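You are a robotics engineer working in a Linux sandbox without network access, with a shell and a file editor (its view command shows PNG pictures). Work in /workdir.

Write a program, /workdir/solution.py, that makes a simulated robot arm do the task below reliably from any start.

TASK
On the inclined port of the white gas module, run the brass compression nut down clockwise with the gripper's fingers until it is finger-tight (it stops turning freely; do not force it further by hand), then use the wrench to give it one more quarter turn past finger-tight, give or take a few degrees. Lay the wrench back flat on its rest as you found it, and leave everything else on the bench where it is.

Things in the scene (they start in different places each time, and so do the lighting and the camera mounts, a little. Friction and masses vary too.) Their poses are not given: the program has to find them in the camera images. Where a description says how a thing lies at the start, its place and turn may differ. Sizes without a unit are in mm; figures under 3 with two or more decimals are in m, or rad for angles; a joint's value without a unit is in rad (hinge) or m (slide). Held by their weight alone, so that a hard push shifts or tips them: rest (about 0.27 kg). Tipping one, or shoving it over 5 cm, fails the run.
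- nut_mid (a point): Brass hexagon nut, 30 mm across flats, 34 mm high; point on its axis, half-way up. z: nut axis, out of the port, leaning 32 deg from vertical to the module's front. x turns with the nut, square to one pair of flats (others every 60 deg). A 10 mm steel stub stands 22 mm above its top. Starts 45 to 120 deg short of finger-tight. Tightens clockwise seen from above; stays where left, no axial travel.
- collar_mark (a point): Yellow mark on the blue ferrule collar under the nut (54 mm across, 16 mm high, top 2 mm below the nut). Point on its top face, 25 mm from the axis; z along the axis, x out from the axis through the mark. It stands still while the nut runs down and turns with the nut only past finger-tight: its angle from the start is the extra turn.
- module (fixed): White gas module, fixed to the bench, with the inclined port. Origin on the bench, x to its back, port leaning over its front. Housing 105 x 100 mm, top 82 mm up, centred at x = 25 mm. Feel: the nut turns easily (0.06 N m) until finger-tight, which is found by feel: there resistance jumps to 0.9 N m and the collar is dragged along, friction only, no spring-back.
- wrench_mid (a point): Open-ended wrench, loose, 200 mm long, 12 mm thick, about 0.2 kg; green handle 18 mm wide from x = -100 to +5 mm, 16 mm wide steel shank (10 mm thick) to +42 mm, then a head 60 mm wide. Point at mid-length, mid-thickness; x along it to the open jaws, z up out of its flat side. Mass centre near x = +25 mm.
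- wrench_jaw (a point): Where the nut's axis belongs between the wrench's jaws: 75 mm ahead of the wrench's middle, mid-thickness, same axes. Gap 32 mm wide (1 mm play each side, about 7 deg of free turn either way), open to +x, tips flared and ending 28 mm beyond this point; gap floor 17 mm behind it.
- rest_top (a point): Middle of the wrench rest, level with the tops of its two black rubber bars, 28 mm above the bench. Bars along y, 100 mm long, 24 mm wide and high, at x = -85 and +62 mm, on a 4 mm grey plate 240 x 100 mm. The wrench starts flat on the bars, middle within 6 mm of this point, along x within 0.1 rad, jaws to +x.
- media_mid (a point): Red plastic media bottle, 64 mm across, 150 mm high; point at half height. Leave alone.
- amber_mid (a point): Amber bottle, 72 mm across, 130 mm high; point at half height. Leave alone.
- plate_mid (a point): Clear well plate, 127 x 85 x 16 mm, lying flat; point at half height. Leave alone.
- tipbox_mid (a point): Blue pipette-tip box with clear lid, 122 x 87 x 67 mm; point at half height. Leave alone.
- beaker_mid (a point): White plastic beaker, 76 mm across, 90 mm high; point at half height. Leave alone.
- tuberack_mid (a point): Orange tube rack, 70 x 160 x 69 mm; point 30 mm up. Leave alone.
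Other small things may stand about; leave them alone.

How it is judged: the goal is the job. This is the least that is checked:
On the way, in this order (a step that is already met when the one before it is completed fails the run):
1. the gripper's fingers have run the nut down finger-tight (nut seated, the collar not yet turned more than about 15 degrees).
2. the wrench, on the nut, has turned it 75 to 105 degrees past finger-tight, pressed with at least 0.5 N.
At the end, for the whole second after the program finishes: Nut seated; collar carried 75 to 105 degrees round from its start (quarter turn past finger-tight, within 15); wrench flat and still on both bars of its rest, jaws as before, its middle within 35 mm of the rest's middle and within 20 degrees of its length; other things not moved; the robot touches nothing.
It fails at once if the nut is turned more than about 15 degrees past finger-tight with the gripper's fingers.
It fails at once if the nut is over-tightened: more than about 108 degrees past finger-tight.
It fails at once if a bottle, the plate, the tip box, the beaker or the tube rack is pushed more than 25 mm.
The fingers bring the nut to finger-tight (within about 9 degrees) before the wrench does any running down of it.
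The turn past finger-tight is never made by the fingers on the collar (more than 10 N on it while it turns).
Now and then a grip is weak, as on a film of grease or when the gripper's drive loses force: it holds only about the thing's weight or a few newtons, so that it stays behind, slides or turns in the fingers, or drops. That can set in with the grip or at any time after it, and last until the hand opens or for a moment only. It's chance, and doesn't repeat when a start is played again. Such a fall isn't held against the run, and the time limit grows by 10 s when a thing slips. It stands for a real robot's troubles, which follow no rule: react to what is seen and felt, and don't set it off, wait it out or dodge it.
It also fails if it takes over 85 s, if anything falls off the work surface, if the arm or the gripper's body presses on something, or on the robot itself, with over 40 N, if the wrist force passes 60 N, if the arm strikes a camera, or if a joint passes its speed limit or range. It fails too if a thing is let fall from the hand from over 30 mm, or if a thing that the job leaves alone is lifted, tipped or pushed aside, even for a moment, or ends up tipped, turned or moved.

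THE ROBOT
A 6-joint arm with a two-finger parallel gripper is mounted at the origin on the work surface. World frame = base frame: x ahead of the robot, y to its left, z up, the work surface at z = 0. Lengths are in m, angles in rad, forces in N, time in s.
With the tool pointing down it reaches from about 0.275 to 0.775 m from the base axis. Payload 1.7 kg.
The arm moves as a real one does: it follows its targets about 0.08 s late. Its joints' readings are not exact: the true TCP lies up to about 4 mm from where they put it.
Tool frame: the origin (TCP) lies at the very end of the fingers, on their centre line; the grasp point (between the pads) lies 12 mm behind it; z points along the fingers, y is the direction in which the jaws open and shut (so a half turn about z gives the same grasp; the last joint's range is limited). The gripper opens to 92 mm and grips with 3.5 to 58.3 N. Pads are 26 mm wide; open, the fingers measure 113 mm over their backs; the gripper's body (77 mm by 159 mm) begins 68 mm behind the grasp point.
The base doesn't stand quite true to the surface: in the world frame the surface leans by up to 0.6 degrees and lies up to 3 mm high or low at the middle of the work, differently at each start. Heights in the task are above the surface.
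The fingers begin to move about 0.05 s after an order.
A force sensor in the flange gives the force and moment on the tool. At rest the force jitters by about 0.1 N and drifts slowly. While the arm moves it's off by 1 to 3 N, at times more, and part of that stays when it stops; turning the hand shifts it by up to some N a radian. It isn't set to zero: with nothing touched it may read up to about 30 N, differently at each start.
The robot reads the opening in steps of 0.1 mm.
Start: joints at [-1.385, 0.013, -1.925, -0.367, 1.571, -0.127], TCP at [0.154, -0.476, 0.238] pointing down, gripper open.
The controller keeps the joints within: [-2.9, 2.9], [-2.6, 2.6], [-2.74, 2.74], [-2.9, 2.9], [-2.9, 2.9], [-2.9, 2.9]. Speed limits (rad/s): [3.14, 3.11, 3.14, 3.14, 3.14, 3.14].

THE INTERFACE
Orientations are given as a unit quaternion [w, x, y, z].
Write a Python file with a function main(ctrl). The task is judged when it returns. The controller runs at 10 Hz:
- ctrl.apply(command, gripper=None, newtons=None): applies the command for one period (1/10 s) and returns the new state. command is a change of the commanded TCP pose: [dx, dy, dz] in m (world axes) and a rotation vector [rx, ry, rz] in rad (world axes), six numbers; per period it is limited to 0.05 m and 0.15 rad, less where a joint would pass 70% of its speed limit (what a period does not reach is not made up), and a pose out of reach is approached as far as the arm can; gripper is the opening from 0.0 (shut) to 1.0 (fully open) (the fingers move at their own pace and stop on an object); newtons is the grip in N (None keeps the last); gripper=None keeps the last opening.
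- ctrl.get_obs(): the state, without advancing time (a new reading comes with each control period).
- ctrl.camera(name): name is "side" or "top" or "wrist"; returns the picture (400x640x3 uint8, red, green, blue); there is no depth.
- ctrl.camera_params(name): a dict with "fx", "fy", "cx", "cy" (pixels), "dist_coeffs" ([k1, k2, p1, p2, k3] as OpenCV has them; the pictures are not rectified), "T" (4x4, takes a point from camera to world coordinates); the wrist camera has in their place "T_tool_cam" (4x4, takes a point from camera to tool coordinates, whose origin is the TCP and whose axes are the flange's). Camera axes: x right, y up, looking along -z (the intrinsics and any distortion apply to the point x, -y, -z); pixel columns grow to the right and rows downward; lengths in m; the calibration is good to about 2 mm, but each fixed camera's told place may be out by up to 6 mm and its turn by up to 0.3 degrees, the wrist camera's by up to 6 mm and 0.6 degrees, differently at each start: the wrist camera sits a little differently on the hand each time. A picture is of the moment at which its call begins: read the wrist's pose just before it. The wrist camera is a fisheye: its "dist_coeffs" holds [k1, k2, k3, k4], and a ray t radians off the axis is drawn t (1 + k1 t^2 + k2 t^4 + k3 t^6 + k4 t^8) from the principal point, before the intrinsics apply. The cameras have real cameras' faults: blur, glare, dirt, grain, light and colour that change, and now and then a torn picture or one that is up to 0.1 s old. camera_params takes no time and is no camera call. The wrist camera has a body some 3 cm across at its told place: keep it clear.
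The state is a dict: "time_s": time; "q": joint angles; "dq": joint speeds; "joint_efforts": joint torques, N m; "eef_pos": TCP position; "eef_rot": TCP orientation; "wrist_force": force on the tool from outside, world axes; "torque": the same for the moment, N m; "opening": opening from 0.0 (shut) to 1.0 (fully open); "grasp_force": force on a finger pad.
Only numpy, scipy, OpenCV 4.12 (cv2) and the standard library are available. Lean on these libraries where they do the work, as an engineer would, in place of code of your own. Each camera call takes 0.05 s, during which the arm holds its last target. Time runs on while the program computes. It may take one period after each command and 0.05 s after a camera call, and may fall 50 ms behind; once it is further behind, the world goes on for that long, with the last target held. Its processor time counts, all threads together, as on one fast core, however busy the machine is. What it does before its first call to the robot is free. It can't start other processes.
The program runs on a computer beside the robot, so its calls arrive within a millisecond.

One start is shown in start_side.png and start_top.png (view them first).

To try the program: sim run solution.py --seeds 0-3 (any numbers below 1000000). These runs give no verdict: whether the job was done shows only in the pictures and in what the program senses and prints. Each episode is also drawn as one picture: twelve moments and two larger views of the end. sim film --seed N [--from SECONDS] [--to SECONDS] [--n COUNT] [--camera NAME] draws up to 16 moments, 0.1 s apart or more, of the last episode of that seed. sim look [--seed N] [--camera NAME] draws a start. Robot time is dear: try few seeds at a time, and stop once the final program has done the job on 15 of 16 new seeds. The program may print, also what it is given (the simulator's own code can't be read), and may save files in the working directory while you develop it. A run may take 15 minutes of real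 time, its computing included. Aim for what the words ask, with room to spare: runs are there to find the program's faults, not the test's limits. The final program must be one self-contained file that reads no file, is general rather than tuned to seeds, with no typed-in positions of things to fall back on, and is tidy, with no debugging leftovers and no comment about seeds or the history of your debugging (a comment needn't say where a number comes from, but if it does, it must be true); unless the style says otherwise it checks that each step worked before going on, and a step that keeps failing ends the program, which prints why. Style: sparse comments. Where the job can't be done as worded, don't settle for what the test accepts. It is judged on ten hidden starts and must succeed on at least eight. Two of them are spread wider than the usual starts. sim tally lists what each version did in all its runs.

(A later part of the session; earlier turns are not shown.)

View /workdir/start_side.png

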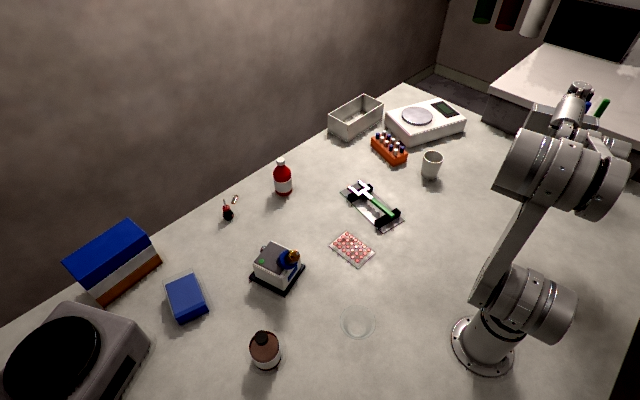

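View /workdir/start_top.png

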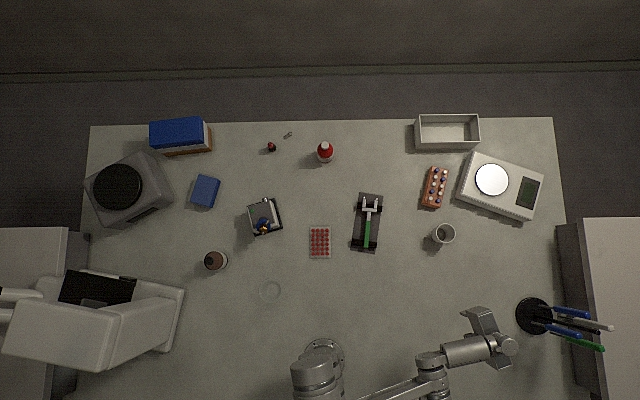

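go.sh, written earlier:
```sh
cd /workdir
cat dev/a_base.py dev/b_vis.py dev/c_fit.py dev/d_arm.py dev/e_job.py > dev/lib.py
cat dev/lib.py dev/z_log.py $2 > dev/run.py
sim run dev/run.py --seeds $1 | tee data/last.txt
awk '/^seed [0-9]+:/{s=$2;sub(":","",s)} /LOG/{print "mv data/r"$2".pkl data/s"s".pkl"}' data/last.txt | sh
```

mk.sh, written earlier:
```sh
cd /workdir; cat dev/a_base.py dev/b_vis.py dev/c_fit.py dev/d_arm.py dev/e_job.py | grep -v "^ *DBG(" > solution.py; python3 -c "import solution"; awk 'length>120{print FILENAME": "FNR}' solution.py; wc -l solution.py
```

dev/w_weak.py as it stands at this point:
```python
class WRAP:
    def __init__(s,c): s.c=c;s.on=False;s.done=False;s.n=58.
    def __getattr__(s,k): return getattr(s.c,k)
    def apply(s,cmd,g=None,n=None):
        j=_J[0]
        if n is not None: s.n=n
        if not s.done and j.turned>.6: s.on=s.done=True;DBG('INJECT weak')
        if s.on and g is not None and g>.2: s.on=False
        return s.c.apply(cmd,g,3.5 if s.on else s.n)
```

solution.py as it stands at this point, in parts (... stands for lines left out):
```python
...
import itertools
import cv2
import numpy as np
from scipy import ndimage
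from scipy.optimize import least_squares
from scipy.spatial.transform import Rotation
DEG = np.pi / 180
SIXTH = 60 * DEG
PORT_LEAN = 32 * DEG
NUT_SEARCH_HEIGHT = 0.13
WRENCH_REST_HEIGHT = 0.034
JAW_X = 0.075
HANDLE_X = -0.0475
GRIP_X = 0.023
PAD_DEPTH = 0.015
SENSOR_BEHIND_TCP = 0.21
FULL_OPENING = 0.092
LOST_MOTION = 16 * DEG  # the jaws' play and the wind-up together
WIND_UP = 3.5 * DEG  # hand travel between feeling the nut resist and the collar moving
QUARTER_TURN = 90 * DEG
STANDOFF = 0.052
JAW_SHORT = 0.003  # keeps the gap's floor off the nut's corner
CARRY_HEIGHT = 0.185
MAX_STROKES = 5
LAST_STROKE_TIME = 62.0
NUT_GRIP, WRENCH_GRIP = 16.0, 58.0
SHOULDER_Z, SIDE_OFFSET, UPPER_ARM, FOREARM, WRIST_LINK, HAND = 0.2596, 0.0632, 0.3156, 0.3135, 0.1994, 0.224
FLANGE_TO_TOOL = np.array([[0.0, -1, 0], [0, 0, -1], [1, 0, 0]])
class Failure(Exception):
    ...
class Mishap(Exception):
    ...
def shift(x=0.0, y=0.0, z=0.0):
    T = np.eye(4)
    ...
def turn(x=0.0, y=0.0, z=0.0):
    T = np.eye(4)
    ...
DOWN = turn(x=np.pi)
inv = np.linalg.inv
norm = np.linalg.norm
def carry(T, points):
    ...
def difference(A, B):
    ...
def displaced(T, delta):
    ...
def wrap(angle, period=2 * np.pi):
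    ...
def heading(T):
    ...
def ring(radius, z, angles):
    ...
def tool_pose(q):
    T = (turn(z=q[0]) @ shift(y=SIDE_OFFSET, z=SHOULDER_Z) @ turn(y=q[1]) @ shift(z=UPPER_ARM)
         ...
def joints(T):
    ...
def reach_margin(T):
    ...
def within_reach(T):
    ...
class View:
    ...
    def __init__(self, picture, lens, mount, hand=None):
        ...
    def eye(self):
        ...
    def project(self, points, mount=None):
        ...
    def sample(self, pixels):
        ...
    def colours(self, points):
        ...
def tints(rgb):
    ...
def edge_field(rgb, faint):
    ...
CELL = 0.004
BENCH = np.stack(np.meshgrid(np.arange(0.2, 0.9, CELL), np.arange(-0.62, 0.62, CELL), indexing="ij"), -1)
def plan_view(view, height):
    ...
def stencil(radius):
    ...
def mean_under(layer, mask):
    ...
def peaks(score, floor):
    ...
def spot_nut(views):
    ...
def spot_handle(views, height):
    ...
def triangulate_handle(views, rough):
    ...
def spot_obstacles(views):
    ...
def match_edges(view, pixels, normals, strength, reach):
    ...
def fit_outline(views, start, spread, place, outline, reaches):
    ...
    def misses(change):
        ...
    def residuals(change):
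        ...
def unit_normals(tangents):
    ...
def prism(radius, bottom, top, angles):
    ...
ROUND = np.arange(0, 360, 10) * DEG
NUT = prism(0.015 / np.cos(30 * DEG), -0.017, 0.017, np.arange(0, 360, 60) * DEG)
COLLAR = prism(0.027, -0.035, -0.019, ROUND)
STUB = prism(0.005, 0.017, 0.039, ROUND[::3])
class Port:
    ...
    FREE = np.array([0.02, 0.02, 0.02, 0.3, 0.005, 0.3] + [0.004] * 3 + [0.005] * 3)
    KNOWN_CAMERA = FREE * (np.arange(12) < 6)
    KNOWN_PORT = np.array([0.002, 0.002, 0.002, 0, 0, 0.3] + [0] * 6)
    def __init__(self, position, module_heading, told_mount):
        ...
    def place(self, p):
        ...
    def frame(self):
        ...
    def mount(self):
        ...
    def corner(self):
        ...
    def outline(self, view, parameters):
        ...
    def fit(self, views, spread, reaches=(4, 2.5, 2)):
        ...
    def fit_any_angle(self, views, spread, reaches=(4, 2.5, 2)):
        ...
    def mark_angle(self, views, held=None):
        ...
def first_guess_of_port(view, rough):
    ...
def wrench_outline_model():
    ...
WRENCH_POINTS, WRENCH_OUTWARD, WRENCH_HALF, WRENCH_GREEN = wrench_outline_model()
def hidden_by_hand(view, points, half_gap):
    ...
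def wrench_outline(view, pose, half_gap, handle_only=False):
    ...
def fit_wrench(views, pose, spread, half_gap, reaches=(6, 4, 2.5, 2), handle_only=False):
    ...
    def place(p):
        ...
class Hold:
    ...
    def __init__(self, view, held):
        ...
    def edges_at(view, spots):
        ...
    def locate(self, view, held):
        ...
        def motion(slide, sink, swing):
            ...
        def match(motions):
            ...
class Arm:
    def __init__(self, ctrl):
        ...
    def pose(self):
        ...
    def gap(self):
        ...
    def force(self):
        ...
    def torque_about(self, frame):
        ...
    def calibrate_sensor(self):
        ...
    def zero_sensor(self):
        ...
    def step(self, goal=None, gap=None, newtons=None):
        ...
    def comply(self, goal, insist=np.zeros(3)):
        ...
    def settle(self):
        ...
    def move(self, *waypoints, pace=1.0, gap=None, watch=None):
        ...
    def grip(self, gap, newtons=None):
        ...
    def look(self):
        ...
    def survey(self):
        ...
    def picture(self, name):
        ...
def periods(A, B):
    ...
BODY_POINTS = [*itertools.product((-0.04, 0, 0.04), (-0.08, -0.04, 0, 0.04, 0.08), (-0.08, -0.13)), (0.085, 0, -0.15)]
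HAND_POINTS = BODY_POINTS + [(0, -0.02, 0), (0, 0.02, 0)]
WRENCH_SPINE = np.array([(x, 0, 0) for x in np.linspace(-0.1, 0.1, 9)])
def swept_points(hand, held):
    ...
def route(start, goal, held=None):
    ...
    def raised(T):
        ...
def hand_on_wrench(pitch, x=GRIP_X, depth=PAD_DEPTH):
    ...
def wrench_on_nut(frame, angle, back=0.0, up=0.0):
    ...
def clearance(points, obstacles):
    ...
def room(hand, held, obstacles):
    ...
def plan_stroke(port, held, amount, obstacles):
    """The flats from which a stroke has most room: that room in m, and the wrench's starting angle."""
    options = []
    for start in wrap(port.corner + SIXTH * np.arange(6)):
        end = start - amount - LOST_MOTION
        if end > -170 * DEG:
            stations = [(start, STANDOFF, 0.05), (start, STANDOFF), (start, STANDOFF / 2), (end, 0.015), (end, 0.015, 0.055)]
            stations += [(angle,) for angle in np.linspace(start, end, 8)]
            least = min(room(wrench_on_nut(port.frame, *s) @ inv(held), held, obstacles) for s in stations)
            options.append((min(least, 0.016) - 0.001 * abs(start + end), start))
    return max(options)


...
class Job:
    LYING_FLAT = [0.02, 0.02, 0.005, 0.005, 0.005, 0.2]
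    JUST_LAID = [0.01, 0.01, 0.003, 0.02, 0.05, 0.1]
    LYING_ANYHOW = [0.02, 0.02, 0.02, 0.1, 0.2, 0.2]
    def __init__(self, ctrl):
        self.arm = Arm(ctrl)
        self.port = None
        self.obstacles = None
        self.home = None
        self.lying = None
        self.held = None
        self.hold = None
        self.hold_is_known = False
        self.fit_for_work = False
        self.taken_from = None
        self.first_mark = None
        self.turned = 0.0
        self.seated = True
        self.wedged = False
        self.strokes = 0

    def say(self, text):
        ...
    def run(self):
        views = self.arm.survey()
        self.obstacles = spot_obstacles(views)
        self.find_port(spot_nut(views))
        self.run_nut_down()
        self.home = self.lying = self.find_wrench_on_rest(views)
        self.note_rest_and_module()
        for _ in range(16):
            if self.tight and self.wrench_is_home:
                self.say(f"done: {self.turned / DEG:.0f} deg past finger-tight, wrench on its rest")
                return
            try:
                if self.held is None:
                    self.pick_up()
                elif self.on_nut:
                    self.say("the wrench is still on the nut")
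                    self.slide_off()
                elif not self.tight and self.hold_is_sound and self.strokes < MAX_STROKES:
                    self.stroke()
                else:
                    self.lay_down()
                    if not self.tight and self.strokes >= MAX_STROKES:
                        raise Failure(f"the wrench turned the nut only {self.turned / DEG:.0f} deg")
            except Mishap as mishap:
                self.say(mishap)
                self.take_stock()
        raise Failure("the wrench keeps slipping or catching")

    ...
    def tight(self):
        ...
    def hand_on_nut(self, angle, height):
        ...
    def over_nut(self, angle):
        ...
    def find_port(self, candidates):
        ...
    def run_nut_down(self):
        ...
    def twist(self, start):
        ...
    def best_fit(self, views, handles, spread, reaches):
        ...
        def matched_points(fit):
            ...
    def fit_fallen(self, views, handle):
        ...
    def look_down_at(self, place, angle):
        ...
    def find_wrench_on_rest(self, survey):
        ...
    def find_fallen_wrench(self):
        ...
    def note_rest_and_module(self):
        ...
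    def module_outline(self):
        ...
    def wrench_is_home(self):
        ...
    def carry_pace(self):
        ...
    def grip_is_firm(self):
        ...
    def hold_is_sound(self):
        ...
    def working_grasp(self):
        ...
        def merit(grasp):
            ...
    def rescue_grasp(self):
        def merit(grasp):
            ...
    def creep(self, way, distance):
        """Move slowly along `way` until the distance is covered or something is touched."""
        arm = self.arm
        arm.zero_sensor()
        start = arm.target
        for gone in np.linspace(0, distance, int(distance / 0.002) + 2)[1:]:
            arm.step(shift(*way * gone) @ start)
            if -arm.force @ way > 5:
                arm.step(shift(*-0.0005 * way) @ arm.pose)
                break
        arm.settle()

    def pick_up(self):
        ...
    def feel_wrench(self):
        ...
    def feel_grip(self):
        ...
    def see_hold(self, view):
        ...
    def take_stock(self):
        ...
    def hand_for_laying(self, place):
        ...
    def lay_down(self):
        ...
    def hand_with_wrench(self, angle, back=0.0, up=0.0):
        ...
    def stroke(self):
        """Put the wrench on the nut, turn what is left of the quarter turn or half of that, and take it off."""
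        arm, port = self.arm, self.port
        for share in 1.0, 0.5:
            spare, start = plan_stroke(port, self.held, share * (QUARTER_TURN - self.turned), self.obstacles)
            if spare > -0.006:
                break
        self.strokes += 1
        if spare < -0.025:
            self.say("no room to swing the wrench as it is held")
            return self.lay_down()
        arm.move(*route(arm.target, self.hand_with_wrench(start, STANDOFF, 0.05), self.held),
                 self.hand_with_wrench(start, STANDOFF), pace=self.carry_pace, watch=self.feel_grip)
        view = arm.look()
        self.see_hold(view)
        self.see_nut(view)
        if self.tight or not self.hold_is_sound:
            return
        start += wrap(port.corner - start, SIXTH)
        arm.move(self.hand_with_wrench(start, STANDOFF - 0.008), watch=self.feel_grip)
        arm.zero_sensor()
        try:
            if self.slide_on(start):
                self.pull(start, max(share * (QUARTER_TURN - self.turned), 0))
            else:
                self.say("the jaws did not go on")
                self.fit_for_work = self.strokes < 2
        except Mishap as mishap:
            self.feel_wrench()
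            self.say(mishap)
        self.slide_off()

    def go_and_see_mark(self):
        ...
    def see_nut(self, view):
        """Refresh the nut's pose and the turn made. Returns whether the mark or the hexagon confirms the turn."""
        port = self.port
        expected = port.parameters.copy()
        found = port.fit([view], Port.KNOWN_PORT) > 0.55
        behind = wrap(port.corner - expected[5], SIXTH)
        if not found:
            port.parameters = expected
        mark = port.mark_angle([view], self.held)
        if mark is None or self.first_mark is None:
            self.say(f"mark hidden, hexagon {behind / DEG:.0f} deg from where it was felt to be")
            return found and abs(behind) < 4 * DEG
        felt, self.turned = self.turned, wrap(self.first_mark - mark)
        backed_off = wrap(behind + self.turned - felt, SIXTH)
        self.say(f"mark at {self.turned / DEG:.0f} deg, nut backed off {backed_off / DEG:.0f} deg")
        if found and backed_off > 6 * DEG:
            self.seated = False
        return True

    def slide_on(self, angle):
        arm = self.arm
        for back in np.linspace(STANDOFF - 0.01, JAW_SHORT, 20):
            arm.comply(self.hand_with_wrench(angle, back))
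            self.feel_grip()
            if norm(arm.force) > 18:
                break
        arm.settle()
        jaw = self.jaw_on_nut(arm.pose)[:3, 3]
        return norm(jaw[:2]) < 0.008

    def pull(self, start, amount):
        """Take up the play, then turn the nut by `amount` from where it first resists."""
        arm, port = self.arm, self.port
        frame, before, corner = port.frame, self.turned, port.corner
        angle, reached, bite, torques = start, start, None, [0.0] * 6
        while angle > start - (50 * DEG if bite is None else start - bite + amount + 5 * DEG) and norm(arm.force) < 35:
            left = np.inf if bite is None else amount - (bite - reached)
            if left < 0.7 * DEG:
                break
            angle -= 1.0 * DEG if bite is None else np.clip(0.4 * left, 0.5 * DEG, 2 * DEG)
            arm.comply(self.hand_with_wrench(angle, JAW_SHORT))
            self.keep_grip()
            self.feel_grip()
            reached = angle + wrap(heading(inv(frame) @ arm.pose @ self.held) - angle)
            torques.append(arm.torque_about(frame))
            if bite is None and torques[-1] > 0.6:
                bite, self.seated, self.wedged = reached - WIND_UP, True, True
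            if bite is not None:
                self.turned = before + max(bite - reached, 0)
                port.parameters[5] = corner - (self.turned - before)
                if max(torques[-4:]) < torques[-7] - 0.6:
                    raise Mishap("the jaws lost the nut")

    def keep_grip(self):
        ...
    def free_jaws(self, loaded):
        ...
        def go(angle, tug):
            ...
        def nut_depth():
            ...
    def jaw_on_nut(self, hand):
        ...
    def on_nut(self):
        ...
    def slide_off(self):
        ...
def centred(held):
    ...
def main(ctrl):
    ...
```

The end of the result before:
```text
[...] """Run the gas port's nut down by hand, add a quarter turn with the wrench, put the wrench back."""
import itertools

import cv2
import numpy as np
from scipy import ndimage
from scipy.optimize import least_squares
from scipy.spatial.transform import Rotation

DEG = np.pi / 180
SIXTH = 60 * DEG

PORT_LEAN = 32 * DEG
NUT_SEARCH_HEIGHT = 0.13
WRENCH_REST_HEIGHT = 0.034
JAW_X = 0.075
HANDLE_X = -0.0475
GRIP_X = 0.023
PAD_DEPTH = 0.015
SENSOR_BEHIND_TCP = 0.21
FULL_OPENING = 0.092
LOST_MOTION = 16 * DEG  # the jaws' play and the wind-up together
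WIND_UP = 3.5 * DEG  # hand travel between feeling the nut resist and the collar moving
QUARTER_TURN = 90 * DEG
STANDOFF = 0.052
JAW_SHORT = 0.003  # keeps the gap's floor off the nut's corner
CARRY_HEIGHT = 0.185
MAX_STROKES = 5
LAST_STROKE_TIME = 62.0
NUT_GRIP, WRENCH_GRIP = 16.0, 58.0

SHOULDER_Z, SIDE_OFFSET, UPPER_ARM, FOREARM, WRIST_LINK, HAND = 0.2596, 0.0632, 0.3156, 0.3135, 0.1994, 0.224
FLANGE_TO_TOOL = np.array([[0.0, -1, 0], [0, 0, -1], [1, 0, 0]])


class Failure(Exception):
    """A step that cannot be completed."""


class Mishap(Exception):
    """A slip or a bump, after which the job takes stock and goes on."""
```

```bash
cd /workdir; python3 - <<'E'
exec(open('dev/ed.py').read())
ed('d_arm',("(start, STANDOFF / 2), (end, 0.015), (end, 0.015, 0.055)]\n            stations += [(angle,) for angle in np.linspace(start, end, 8)]","(start, STANDOFF / 2)]\n            stations += [(angle,) for angle in np.linspace(start, end, 8)] + [(end, 0.015), (end, 0.015, 0.055)]"))
ed('e_job',
(("        if mark is None or self.first_mark is None:","    def slide_on"),'''        if mark is not None and self.first_mark is not None:
            turned = wrap(self.first_mark - mark)
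            backed_off = wrap(behind + turned - self.turned, SIXTH)
            if abs(turned - self.turned) < 15 * DEG or (found and abs(backed_off) < 6 * DEG):
                self.say(f"mark at {turned / DEG:.0f} deg, nut backed off {backed_off / DEG:.0f} deg")
                self.turned = turned
                self.seated = self.seated and not (found and backed_off > 6 * DEG)
                return True
        self.say(f"mark not seen, hexagon {behind / DEG:.0f} deg from where it was felt to be")
        return found and abs(behind) < 4 * DEG

'''),
('''        while angle > start - (50 * DEG if bite is None else start - bite + amount + 5 * DEG) and norm(arm.force) < 35:
''','''        limit = start - min(50 * DEG, amount + 26 * DEG)
        while angle > limit and norm(arm.force) < 35:
'''),
("reached - WIND_UP, True, True\n","reached - WIND_UP, True, True\n                limit = bite - amount - 5 * DEG\n"),
('''            if -arm.force @ way > 5:
                arm.step(shift(*-0.0005 * way) @ arm.pose)
                break
''','''            if -arm.force @ way > 5:
                arm.step()
                if -arm.force @ way > 4:
                    arm.step(shift(*-0.0005 * way) @ arm.pose)
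                    break
'''),
("            return self.lay_down()\n","            self.lay_down()\n            return\n"),
('''        self.home = None
        self.lying = None
        self.held = None
''','''        self.home = None  # the wrench's pose as found
        self.lying = None  # its pose in the world, when it is not held
        self.held = None  # its pose in the tool frame, when it is
'''))
E
cat > dev/w_mix.py <<'E'
Job.working_grasp=lambda s: hand_on_wrench(32*DEG,.021,.01)
class WRAP:
    def __init__(s,c): s.c=c;s.on=False;s.k=0;s.n=58.
    def __getattr__(s,k): return getattr(s.c,k)
    def apply(s,cmd,g=None,n=None):
        j=_J[0]
        if n is not None: s.n=n
        if s.k==0 and j.arm.state['grasp_force']>5: s.on=True;s.k=1;DBG('INJECT weak')
        if s.k==1 and j.held is not None and norm((j.arm.pose-j.home)[:2,3])>.15: s.on=True;s.k=2;DBG('INJECT weak')
        if s.on and g is not None and g>.2: s.on=False
        return s.c.apply(cmd,g,3.5 if s.on else s.n)
E
sh dev/mk.sh; sh dev/go.sh 19 dev/w_mix.py | grep -v -e "\] port"  -e "\] felt" -e insert -e pulled -e LOG -e "wrench \["
```

```text
1217 solution.py
seed 19: ran (64.63 s, 1.58 s of it while the program computed)
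  peaks (forces smoothed over 0.04 s; joint_speed as a share of its limit): {'wrist_N': 20.14, 'joint_speed': 0.54}
  printed:
      6.3 s  nut at [ 0.447 -0.109  0.125], outline match 0.90
       [8.0] INJECT weak
       [8.1] gap 0.03069201653252121 [0.4463 2.9082 1.9636]
       [13.2] seen True behind 3.5459529308155804 [0.064  0.2341 0.1533]
     13.2 s  mark at 0 deg, nut backed off 4 deg
       [16.5] gap 0.030043593648031327 [-0.628   0.2351  0.365 ]
       [18.2] seen True behind -0.9556441310141651 [-0.1978  0.0133  0.0917]
     18.2 s  mark at -1 deg, nut backed off -2 deg
     18.2 s  finger-tight after 0 deg
       [21.7] close [0.5171 0.2348 0.0351] 0.8714285714285714 grasp -0.5299192642332049 [ 0.0157  0.     -0.0085]
       [24.2] gap 0.01567021970850555 [-0.0174  0.      0.0011]
       [25.0] hold 0.49715507 0.4971550703048706 [0. 0. 0.]
       [25.0] plan 0.007361916448874198 49.21825692112377 1.0
       [26.8] INJECT weak
     26.9 s  the grip is weak
       [27.3] hold 0.42806607 0.4665261780983883 [-0.5     0.     -1.5001]
       [29.3] hold 0.42468482 0.4648501550919491 [-0.5     0.     -1.5001]
       [32.0] down [ 0.001  -0.0001  0.0019]
       [33.2] home 0.8357142857142857 [-0.1772  0.1107  3.0189 -0.152  -0.7486 -0.4217]
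       [34.0] close [0.5165 0.2324 0.0348] 0.9071428571428571 grasp -0.5299192642332049 [ 0.0157  0.     -0.0085]
       [36.5] gap 0.01567021970850555 [-0.0174  0.      0.0011]
       [37.3] hold 0.6067773 0.6067773103713989 [0. 0. 0.]
       [37.3] plan 0.007361916448874191 49.21825692112377 1.0
       [41.7] hold 0.56650597 0.5665059685707092 [0. 0. 0.]
       [41.7] seen True behind 0.8231623275925233 [0.4013 1.5652 3.4975]
     41.7 s  mark not seen, hexagon 1 deg from where it was felt to be
       [44.8] on [-1.0441 -2.3686  0.6607] [0. 0. 0.] [-0.5159 -0.2214 -0.1412]
       [46.3] bite -17.777097325674664
       [52.5] tug 0.0081 15.200000000000008
       [55.8] hold 0.5976524 0.5995627512931824 [-0.5  0.   0. ]
       [55.8] seen True behind 1.8272579998036307 [-1.301  -3.4404 -1.2827]
     55.8 s  mark at 89 deg, nut backed off 1 deg
       [58.4] hold 0.52605724 0.526057243347168 [0. 0. 0.]
       [60.9] down [ 0.0007 -0.0001  0.0032]
       [63.2] home 0.9785714285714285 [-0.8905 -1.538   0.5247  0.0789 -0.2563 -0.6434]
     63.2 s  done: 89 deg past finger-tight, wrench on its rest
seed 19 drawn, picture: /workdir/pics/film_34_19.png
1 run
```

```bash
cd /workdir; grep -n -i -e dbg -e seed solution.py; sim run solution.py --seeds 1000-1007 | tee data/f1.txt | grep -v -e printed -e "nut at"
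```

```text
seed 1000: ran (48.68 s, 1.48 s of it while the program computed)
  peaks (forces smoothed over 0.04 s; joint_speed as a share of its limit): {'wrist_N': 18.67, 'joint_speed': 0.49}
     11.7 s  mark at -1 deg, nut backed off -1 deg
     11.7 s  finger-tight after 49 deg
     24.3 s  mark at -1 deg, nut backed off -2 deg
     38.3 s  mark at 89 deg, nut backed off 1 deg
     47.2 s  done: 89 deg past finger-tight, wrench on its rest
seed 1001: ran (65.9 s, 1.9 s of it while the program computed)
  peaks (forces smoothed over 0.04 s; joint_speed as a share of its limit): {'wrist_N': 28.43, 'joint_speed': 0.52}
     14.5 s  mark at 0 deg, nut backed off -1 deg
     14.5 s  finger-tight after 97 deg
     25.8 s  mark not seen, hexagon -1 deg from where it was felt to be
     38.1 s  mark at 43 deg, nut backed off 0 deg
     44.8 s  mark at 43 deg, nut backed off -2 deg
     56.8 s  mark at 89 deg, nut backed off 1 deg
     64.5 s  done: 89 deg past finger-tight, wrench on its rest
seed 1002: ran (46.93 s, 1.43 s of it while the program computed)
  peaks (forces smoothed over 0.04 s; joint_speed as a share of its limit): {'wrist_N': 19.66, 'joint_speed': 0.48}
     10.9 s  mark at -1 deg, nut backed off -2 deg
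     10.9 s  finger-tight after 49 deg
     21.7 s  mark not seen, hexagon 1 deg from where it was felt to be
     36.5 s  mark not seen, hexagon -1 deg from where it was felt to be
     45.5 s  done: 89 deg past finger-tight, wrench on its rest
seed 1003: ran (48.93 s, 1.53 s of it while the program computed)
  peaks (forces smoothed over 0.04 s; joint_speed as a share of its limit): {'wrist_N': 17.86, 'joint_speed': 0.52}
     12.6 s  mark at 0 deg, nut backed off -0 deg
     12.6 s  finger-tight after 57 deg
     24.3 s  mark at -1 deg, nut backed off -2 deg
     38.6 s  mark at 89 deg, nut backed off 1 deg
     47.5 s  done: 89 deg past finger-tight, wrench on its rest
seed 1004: ran (54.23 s, 1.23 s of it while the program computed)
  peaks (forces smoothed over 0.04 s; joint_speed as a share of its limit): {'wrist_N': 21.72, 'joint_speed': 0.47}
     13.8 s  mark at 0 deg, nut backed off -0 deg
     13.8 s  finger-tight after 82 deg
     19.9 s  the grip is weak
     31.8 s  mark at 0 deg, nut backed off -0 deg
     45.8 s  mark at 90 deg, nut backed off 1 deg
     52.8 s  done: 90 deg past finger-tight, wrench on its rest
seed 1005: ran (47.8 s, 1.0 s of it while the program computed)
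  peaks (forces smoothed over 0.04 s; joint_speed as a share of its limit): {'wrist_N': 16.89, 'joint_speed': 0.54}
     13.6 s  mark at 0 deg, nut backed off -0 deg
     13.6 s  finger-tight after 82 deg
     23.7 s  mark at 0 deg, nut backed off -1 deg
     37.9 s  mark at 88 deg, nut backed off -0 deg
     46.4 s  done: 88 deg past finger-tight, wrench on its rest
seed 1006: ran (47.33 s, 0.93 s of it while the program computed)
  peaks (forces smoothed over 0.04 s; joint_speed as a share of its limit): {'wrist_N': 23.57, 'joint_speed': 0.45}
     12.8 s  mark at 0 deg, nut backed off -2 deg
     12.8 s  finger-tight after 82 deg
     23.1 s  mark at -1 deg, nut backed off -1 deg
     37.5 s  mark at 89 deg, nut backed off 2 deg
     45.9 s  done: 89 deg past finger-tight, wrench on its rest
seed 1007: ran (54.24 s, 1.44 s of it while the program computed)
  peaks (forces smoothed over 0.04 s; joint_speed as a share of its limit): {'wrist_N': 24.41, 'joint_speed': 0.54}
     12.8 s  mark at -2 deg, nut backed off -4 deg
     12.8 s  finger-tight after 77 deg
     19.0 s  the grip is weak
     30.6 s  mark at -1 deg, nut backed off 2 deg
     45.3 s  mark not seen, hexagon -1 deg from where it was felt to be
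     52.8 s  done: 90 deg past finger-tight, wrench on its rest
seed 1000 drawn, picture: /workdir/pics/film_42_1000.png
seed 1001 drawn, picture: /workdir/pics/film_42_1001.png
seed 1002 drawn, picture: /workdir/pics/film_42_1002.png
seed 1003 drawn, picture: /workdir/pics/film_42_1003.png
seed 1004 drawn, picture: /workdir/pics/film_42_1004.png
seed 1005 drawn, picture: /workdir/pics/film_42_1005.png
seed 1006 drawn, picture: /workdir/pics/film_42_1006.png
seed 1007 drawn, picture: /workdir/pics/film_42_1007.png
8 run
```

```bash
cd /workdir; sim run solution.py --seeds 1008-1015 | tee data/f2.txt | grep -v -e printed -e "nut at" -e drawn; sim tally
```

View /workdir/pics/film_42_1001.png

```text
seed 1008: ran (45.98 s, 1.18 s of it while the program computed)
  peaks (forces smoothed over 0.04 s; joint_speed as a share of its limit): {'wrist_N': 22.23, 'joint_speed': 0.51}
     11.6 s  mark at -1 deg, nut backed off -0 deg
     11.6 s  finger-tight after 59 deg
     21.2 s  mark not seen, hexagon -1 deg from where it was felt to be
     35.9 s  mark not seen, hexagon 0 deg from where it was felt to be
     44.5 s  done: 89 deg past finger-tight, wrench on its rest
seed 1009: ran (48.37 s, 1.07 s of it while the program computed)
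  peaks (forces smoothed over 0.04 s; joint_speed as a share of its limit): {'wrist_N': 20.89, 'joint_speed': 0.46}
     14.1 s  mark at 0 deg, nut backed off 0 deg
     14.1 s  finger-tight after 97 deg
     25.1 s  mark at 0 deg, nut backed off 0 deg
     39.4 s  mark at 89 deg, nut backed off 0 deg
     46.9 s  done: 89 deg past finger-tight, wrench on its rest
seed 1010: ran (46.24 s, 1.24 s of it while the program computed)
  peaks (forces smoothed over 0.04 s; joint_speed as a share of its limit): {'wrist_N': 21.24, 'joint_speed': 0.52}
     11.6 s  mark at -1 deg, nut backed off -2 deg
     11.6 s  finger-tight after 49 deg
     22.7 s  mark at -1 deg, nut backed off -1 deg
     36.8 s  mark not seen, hexagon 2 deg from where it was felt to be
     44.8 s  done: 90 deg past finger-tight, wrench on its rest
seed 1011: ran (48.89 s, 1.09 s of it while the program computed)
  peaks (forces smoothed over 0.04 s; joint_speed as a share of its limit): {'wrist_N': 18.76, 'joint_speed': 0.48}
     12.3 s  mark at 0 deg, nut backed off 0 deg
     12.3 s  finger-tight after 69 deg
     24.6 s  mark not seen, hexagon -1 deg from where it was felt to be
     38.8 s  mark not seen, hexagon 2 deg from where it was felt to be
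     47.4 s  done: 90 deg past finger-tight, wrench on its rest
seed 1012: ran (50.04 s, 1.04 s of it while the program computed)
  peaks (forces smoothed over 0.04 s; joint_speed as a share of its limit): {'wrist_N': 21.33, 'joint_speed': 0.52}
     13.3 s  mark at 0 deg, nut backed off -1 deg
     13.3 s  finger-tight after 72 deg
     25.9 s  mark at 0 deg, nut backed off 1 deg
     40.1 s  mark at 89 deg, nut backed off -1 deg
     48.6 s  done: 89 deg past finger-tight, wrench on its rest
seed 1013: ran (48.09 s, 0.79 s of it while the program computed)
  peaks (forces smoothed over 0.04 s; joint_speed as a share of its limit): {'wrist_N': 20.55, 'joint_speed': 0.47}
     12.9 s  mark at 0 deg, nut backed off -1 deg
     12.9 s  finger-tight after 64 deg
     24.7 s  mark at 0 deg, nut backed off -1 deg
     38.7 s  mark at 90 deg, nut backed off 1 deg
     46.6 s  done: 90 deg past finger-tight, wrench on its rest
seed 1014: ran (48.45 s, 1.25 s of it while the program computed)
  peaks (forces smoothed over 0.04 s; joint_speed as a share of its limit): {'wrist_N': 20.24, 'joint_speed': 0.52}
     12.6 s  mark at 0 deg, nut backed off -1 deg
     12.6 s  finger-tight after 79 deg
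     19.1 s  the grip is weak
     22.9 s  mark not seen, hexagon 0 deg from where it was felt to be
     37.7 s  mark not seen, hexagon 1 deg from where it was felt to be
     47.0 s  done: 90 deg past finger-tight, wrench on its rest
seed 1015: ran (48.93 s, 0.82 s of it while the program computed)
  peaks (forces smoothed over 0.04 s; joint_speed as a share of its limit): {'wrist_N': 18.33, 'joint_speed': 0.53}
     12.1 s  mark at 0 deg, nut backed off -3 deg
     12.1 s  finger-tight after 67 deg
     24.4 s  mark not seen, hexagon 3 deg from where it was felt to be
     38.8 s  mark not seen, hexagon 0 deg from where it was felt to be
     47.5 s  done: 90 deg past finger-tight, wrench on its rest
8 run
versions 1-4: 5 runs
version 5, dev/run.py: 4 runs, on seeds 3-6; peak wrist force 60 N, highest fall 0 mm, largest shift of a thing to be left alone 0 mm
version 6, dev/run.py: 4 runs, on seeds 7-10; peak wrist force 54 N, highest fall 0 mm, largest shift of a thing to be left alone 0 mm
version 7, dev/run.py: 2 runs, on seeds 9-10; peak wrist force 26 N, highest fall 0 mm, largest shift of a thing to be left alone 0 mm
version 8, dev/run.py: 1 runs, on seeds 11; peak wrist force 27 N, highest fall 0 mm, largest shift of a thing to be left alone 0 mm
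version 9, dev/run.py: 1 runs, on seeds 12; peak wrist force 23 N, highest fall 156 mm, largest shift of a thing to be left alone 60 mm
version 10, dev/run.py: 1 runs, on seeds 12; peak wrist force 23 N, highest fall 156 mm, largest shift of a thing to be left alone 0 mm
version 11, dev/run.py: 4 runs, on seeds 11,19,22,30; peak wrist force 22 N, highest fall 0 mm, largest shift of a thing to be left alone 0 mm
version 12, dev/run.py: 6 runs, on seeds 13-18; peak wrist force 22 N, highest fall 0 mm, largest shift of a thing to be left alone 0 mm
version 13, dev/run.py: 3 runs, on seeds 20-21,24; peak wrist force 27 N, highest fall 18 mm, largest shift of a thing to be left alone 0 mm
version 14, dev/run.py: 2 runs, on seeds 20,24; peak wrist force 22 N, highest fall 5 mm, largest shift of a thing to be left alone 0 mm
version 15, dev/run.py: 1 runs, on seeds 19; peak wrist force 20 N, highest fall 0 mm, largest shift of a thing to be left alone 0 mm
version 16, solution.py as it stands: 16 runs, on seeds 1000-1015; peak wrist force 28 N, highest fall 1 mm, largest shift of a thing to be left alone 0 mm
```

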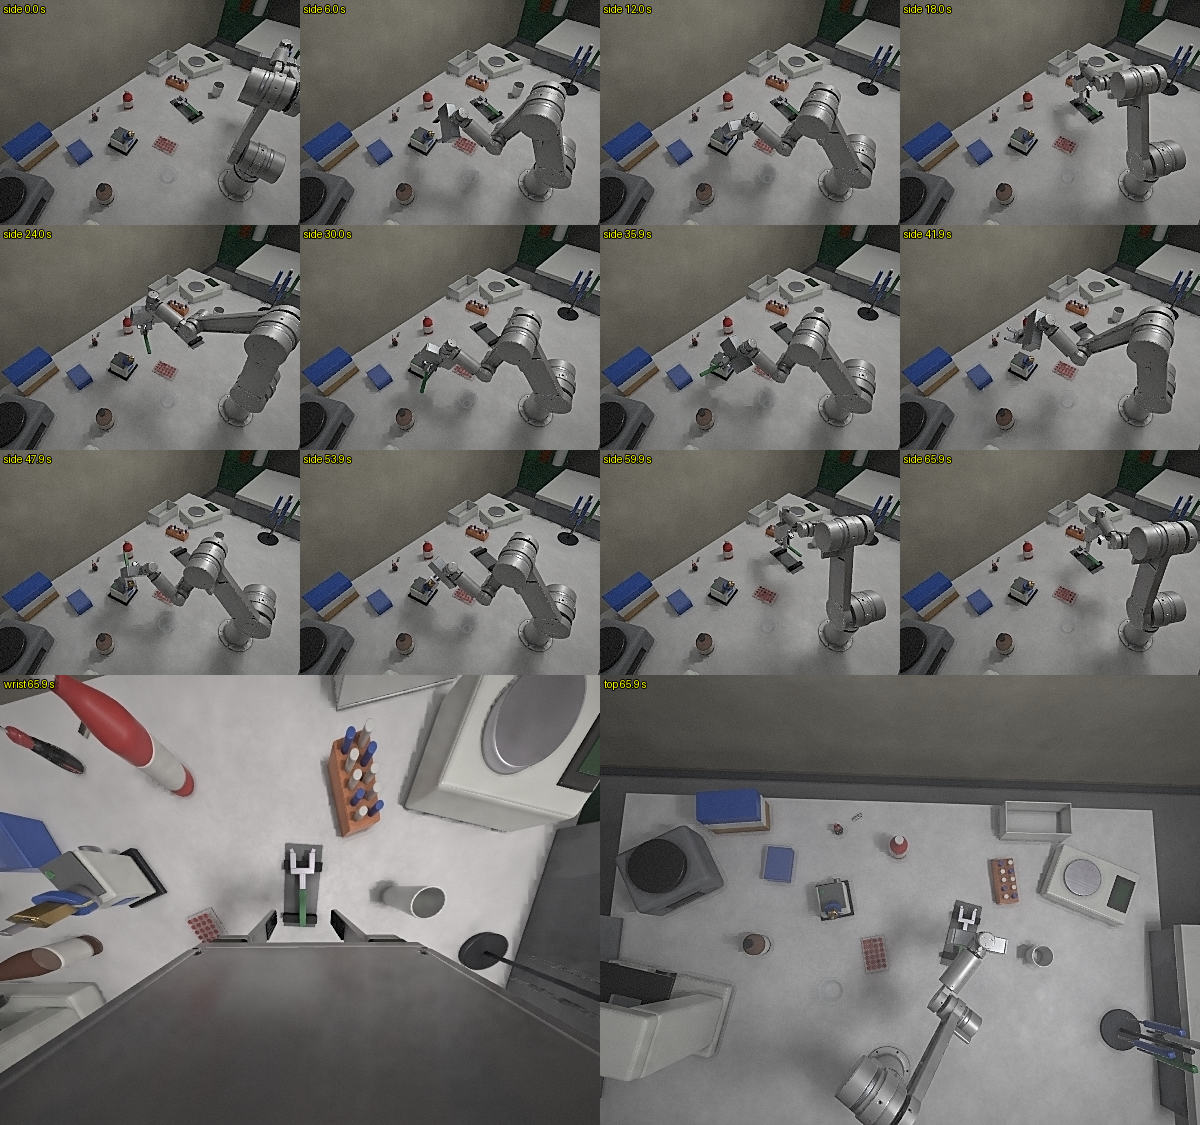

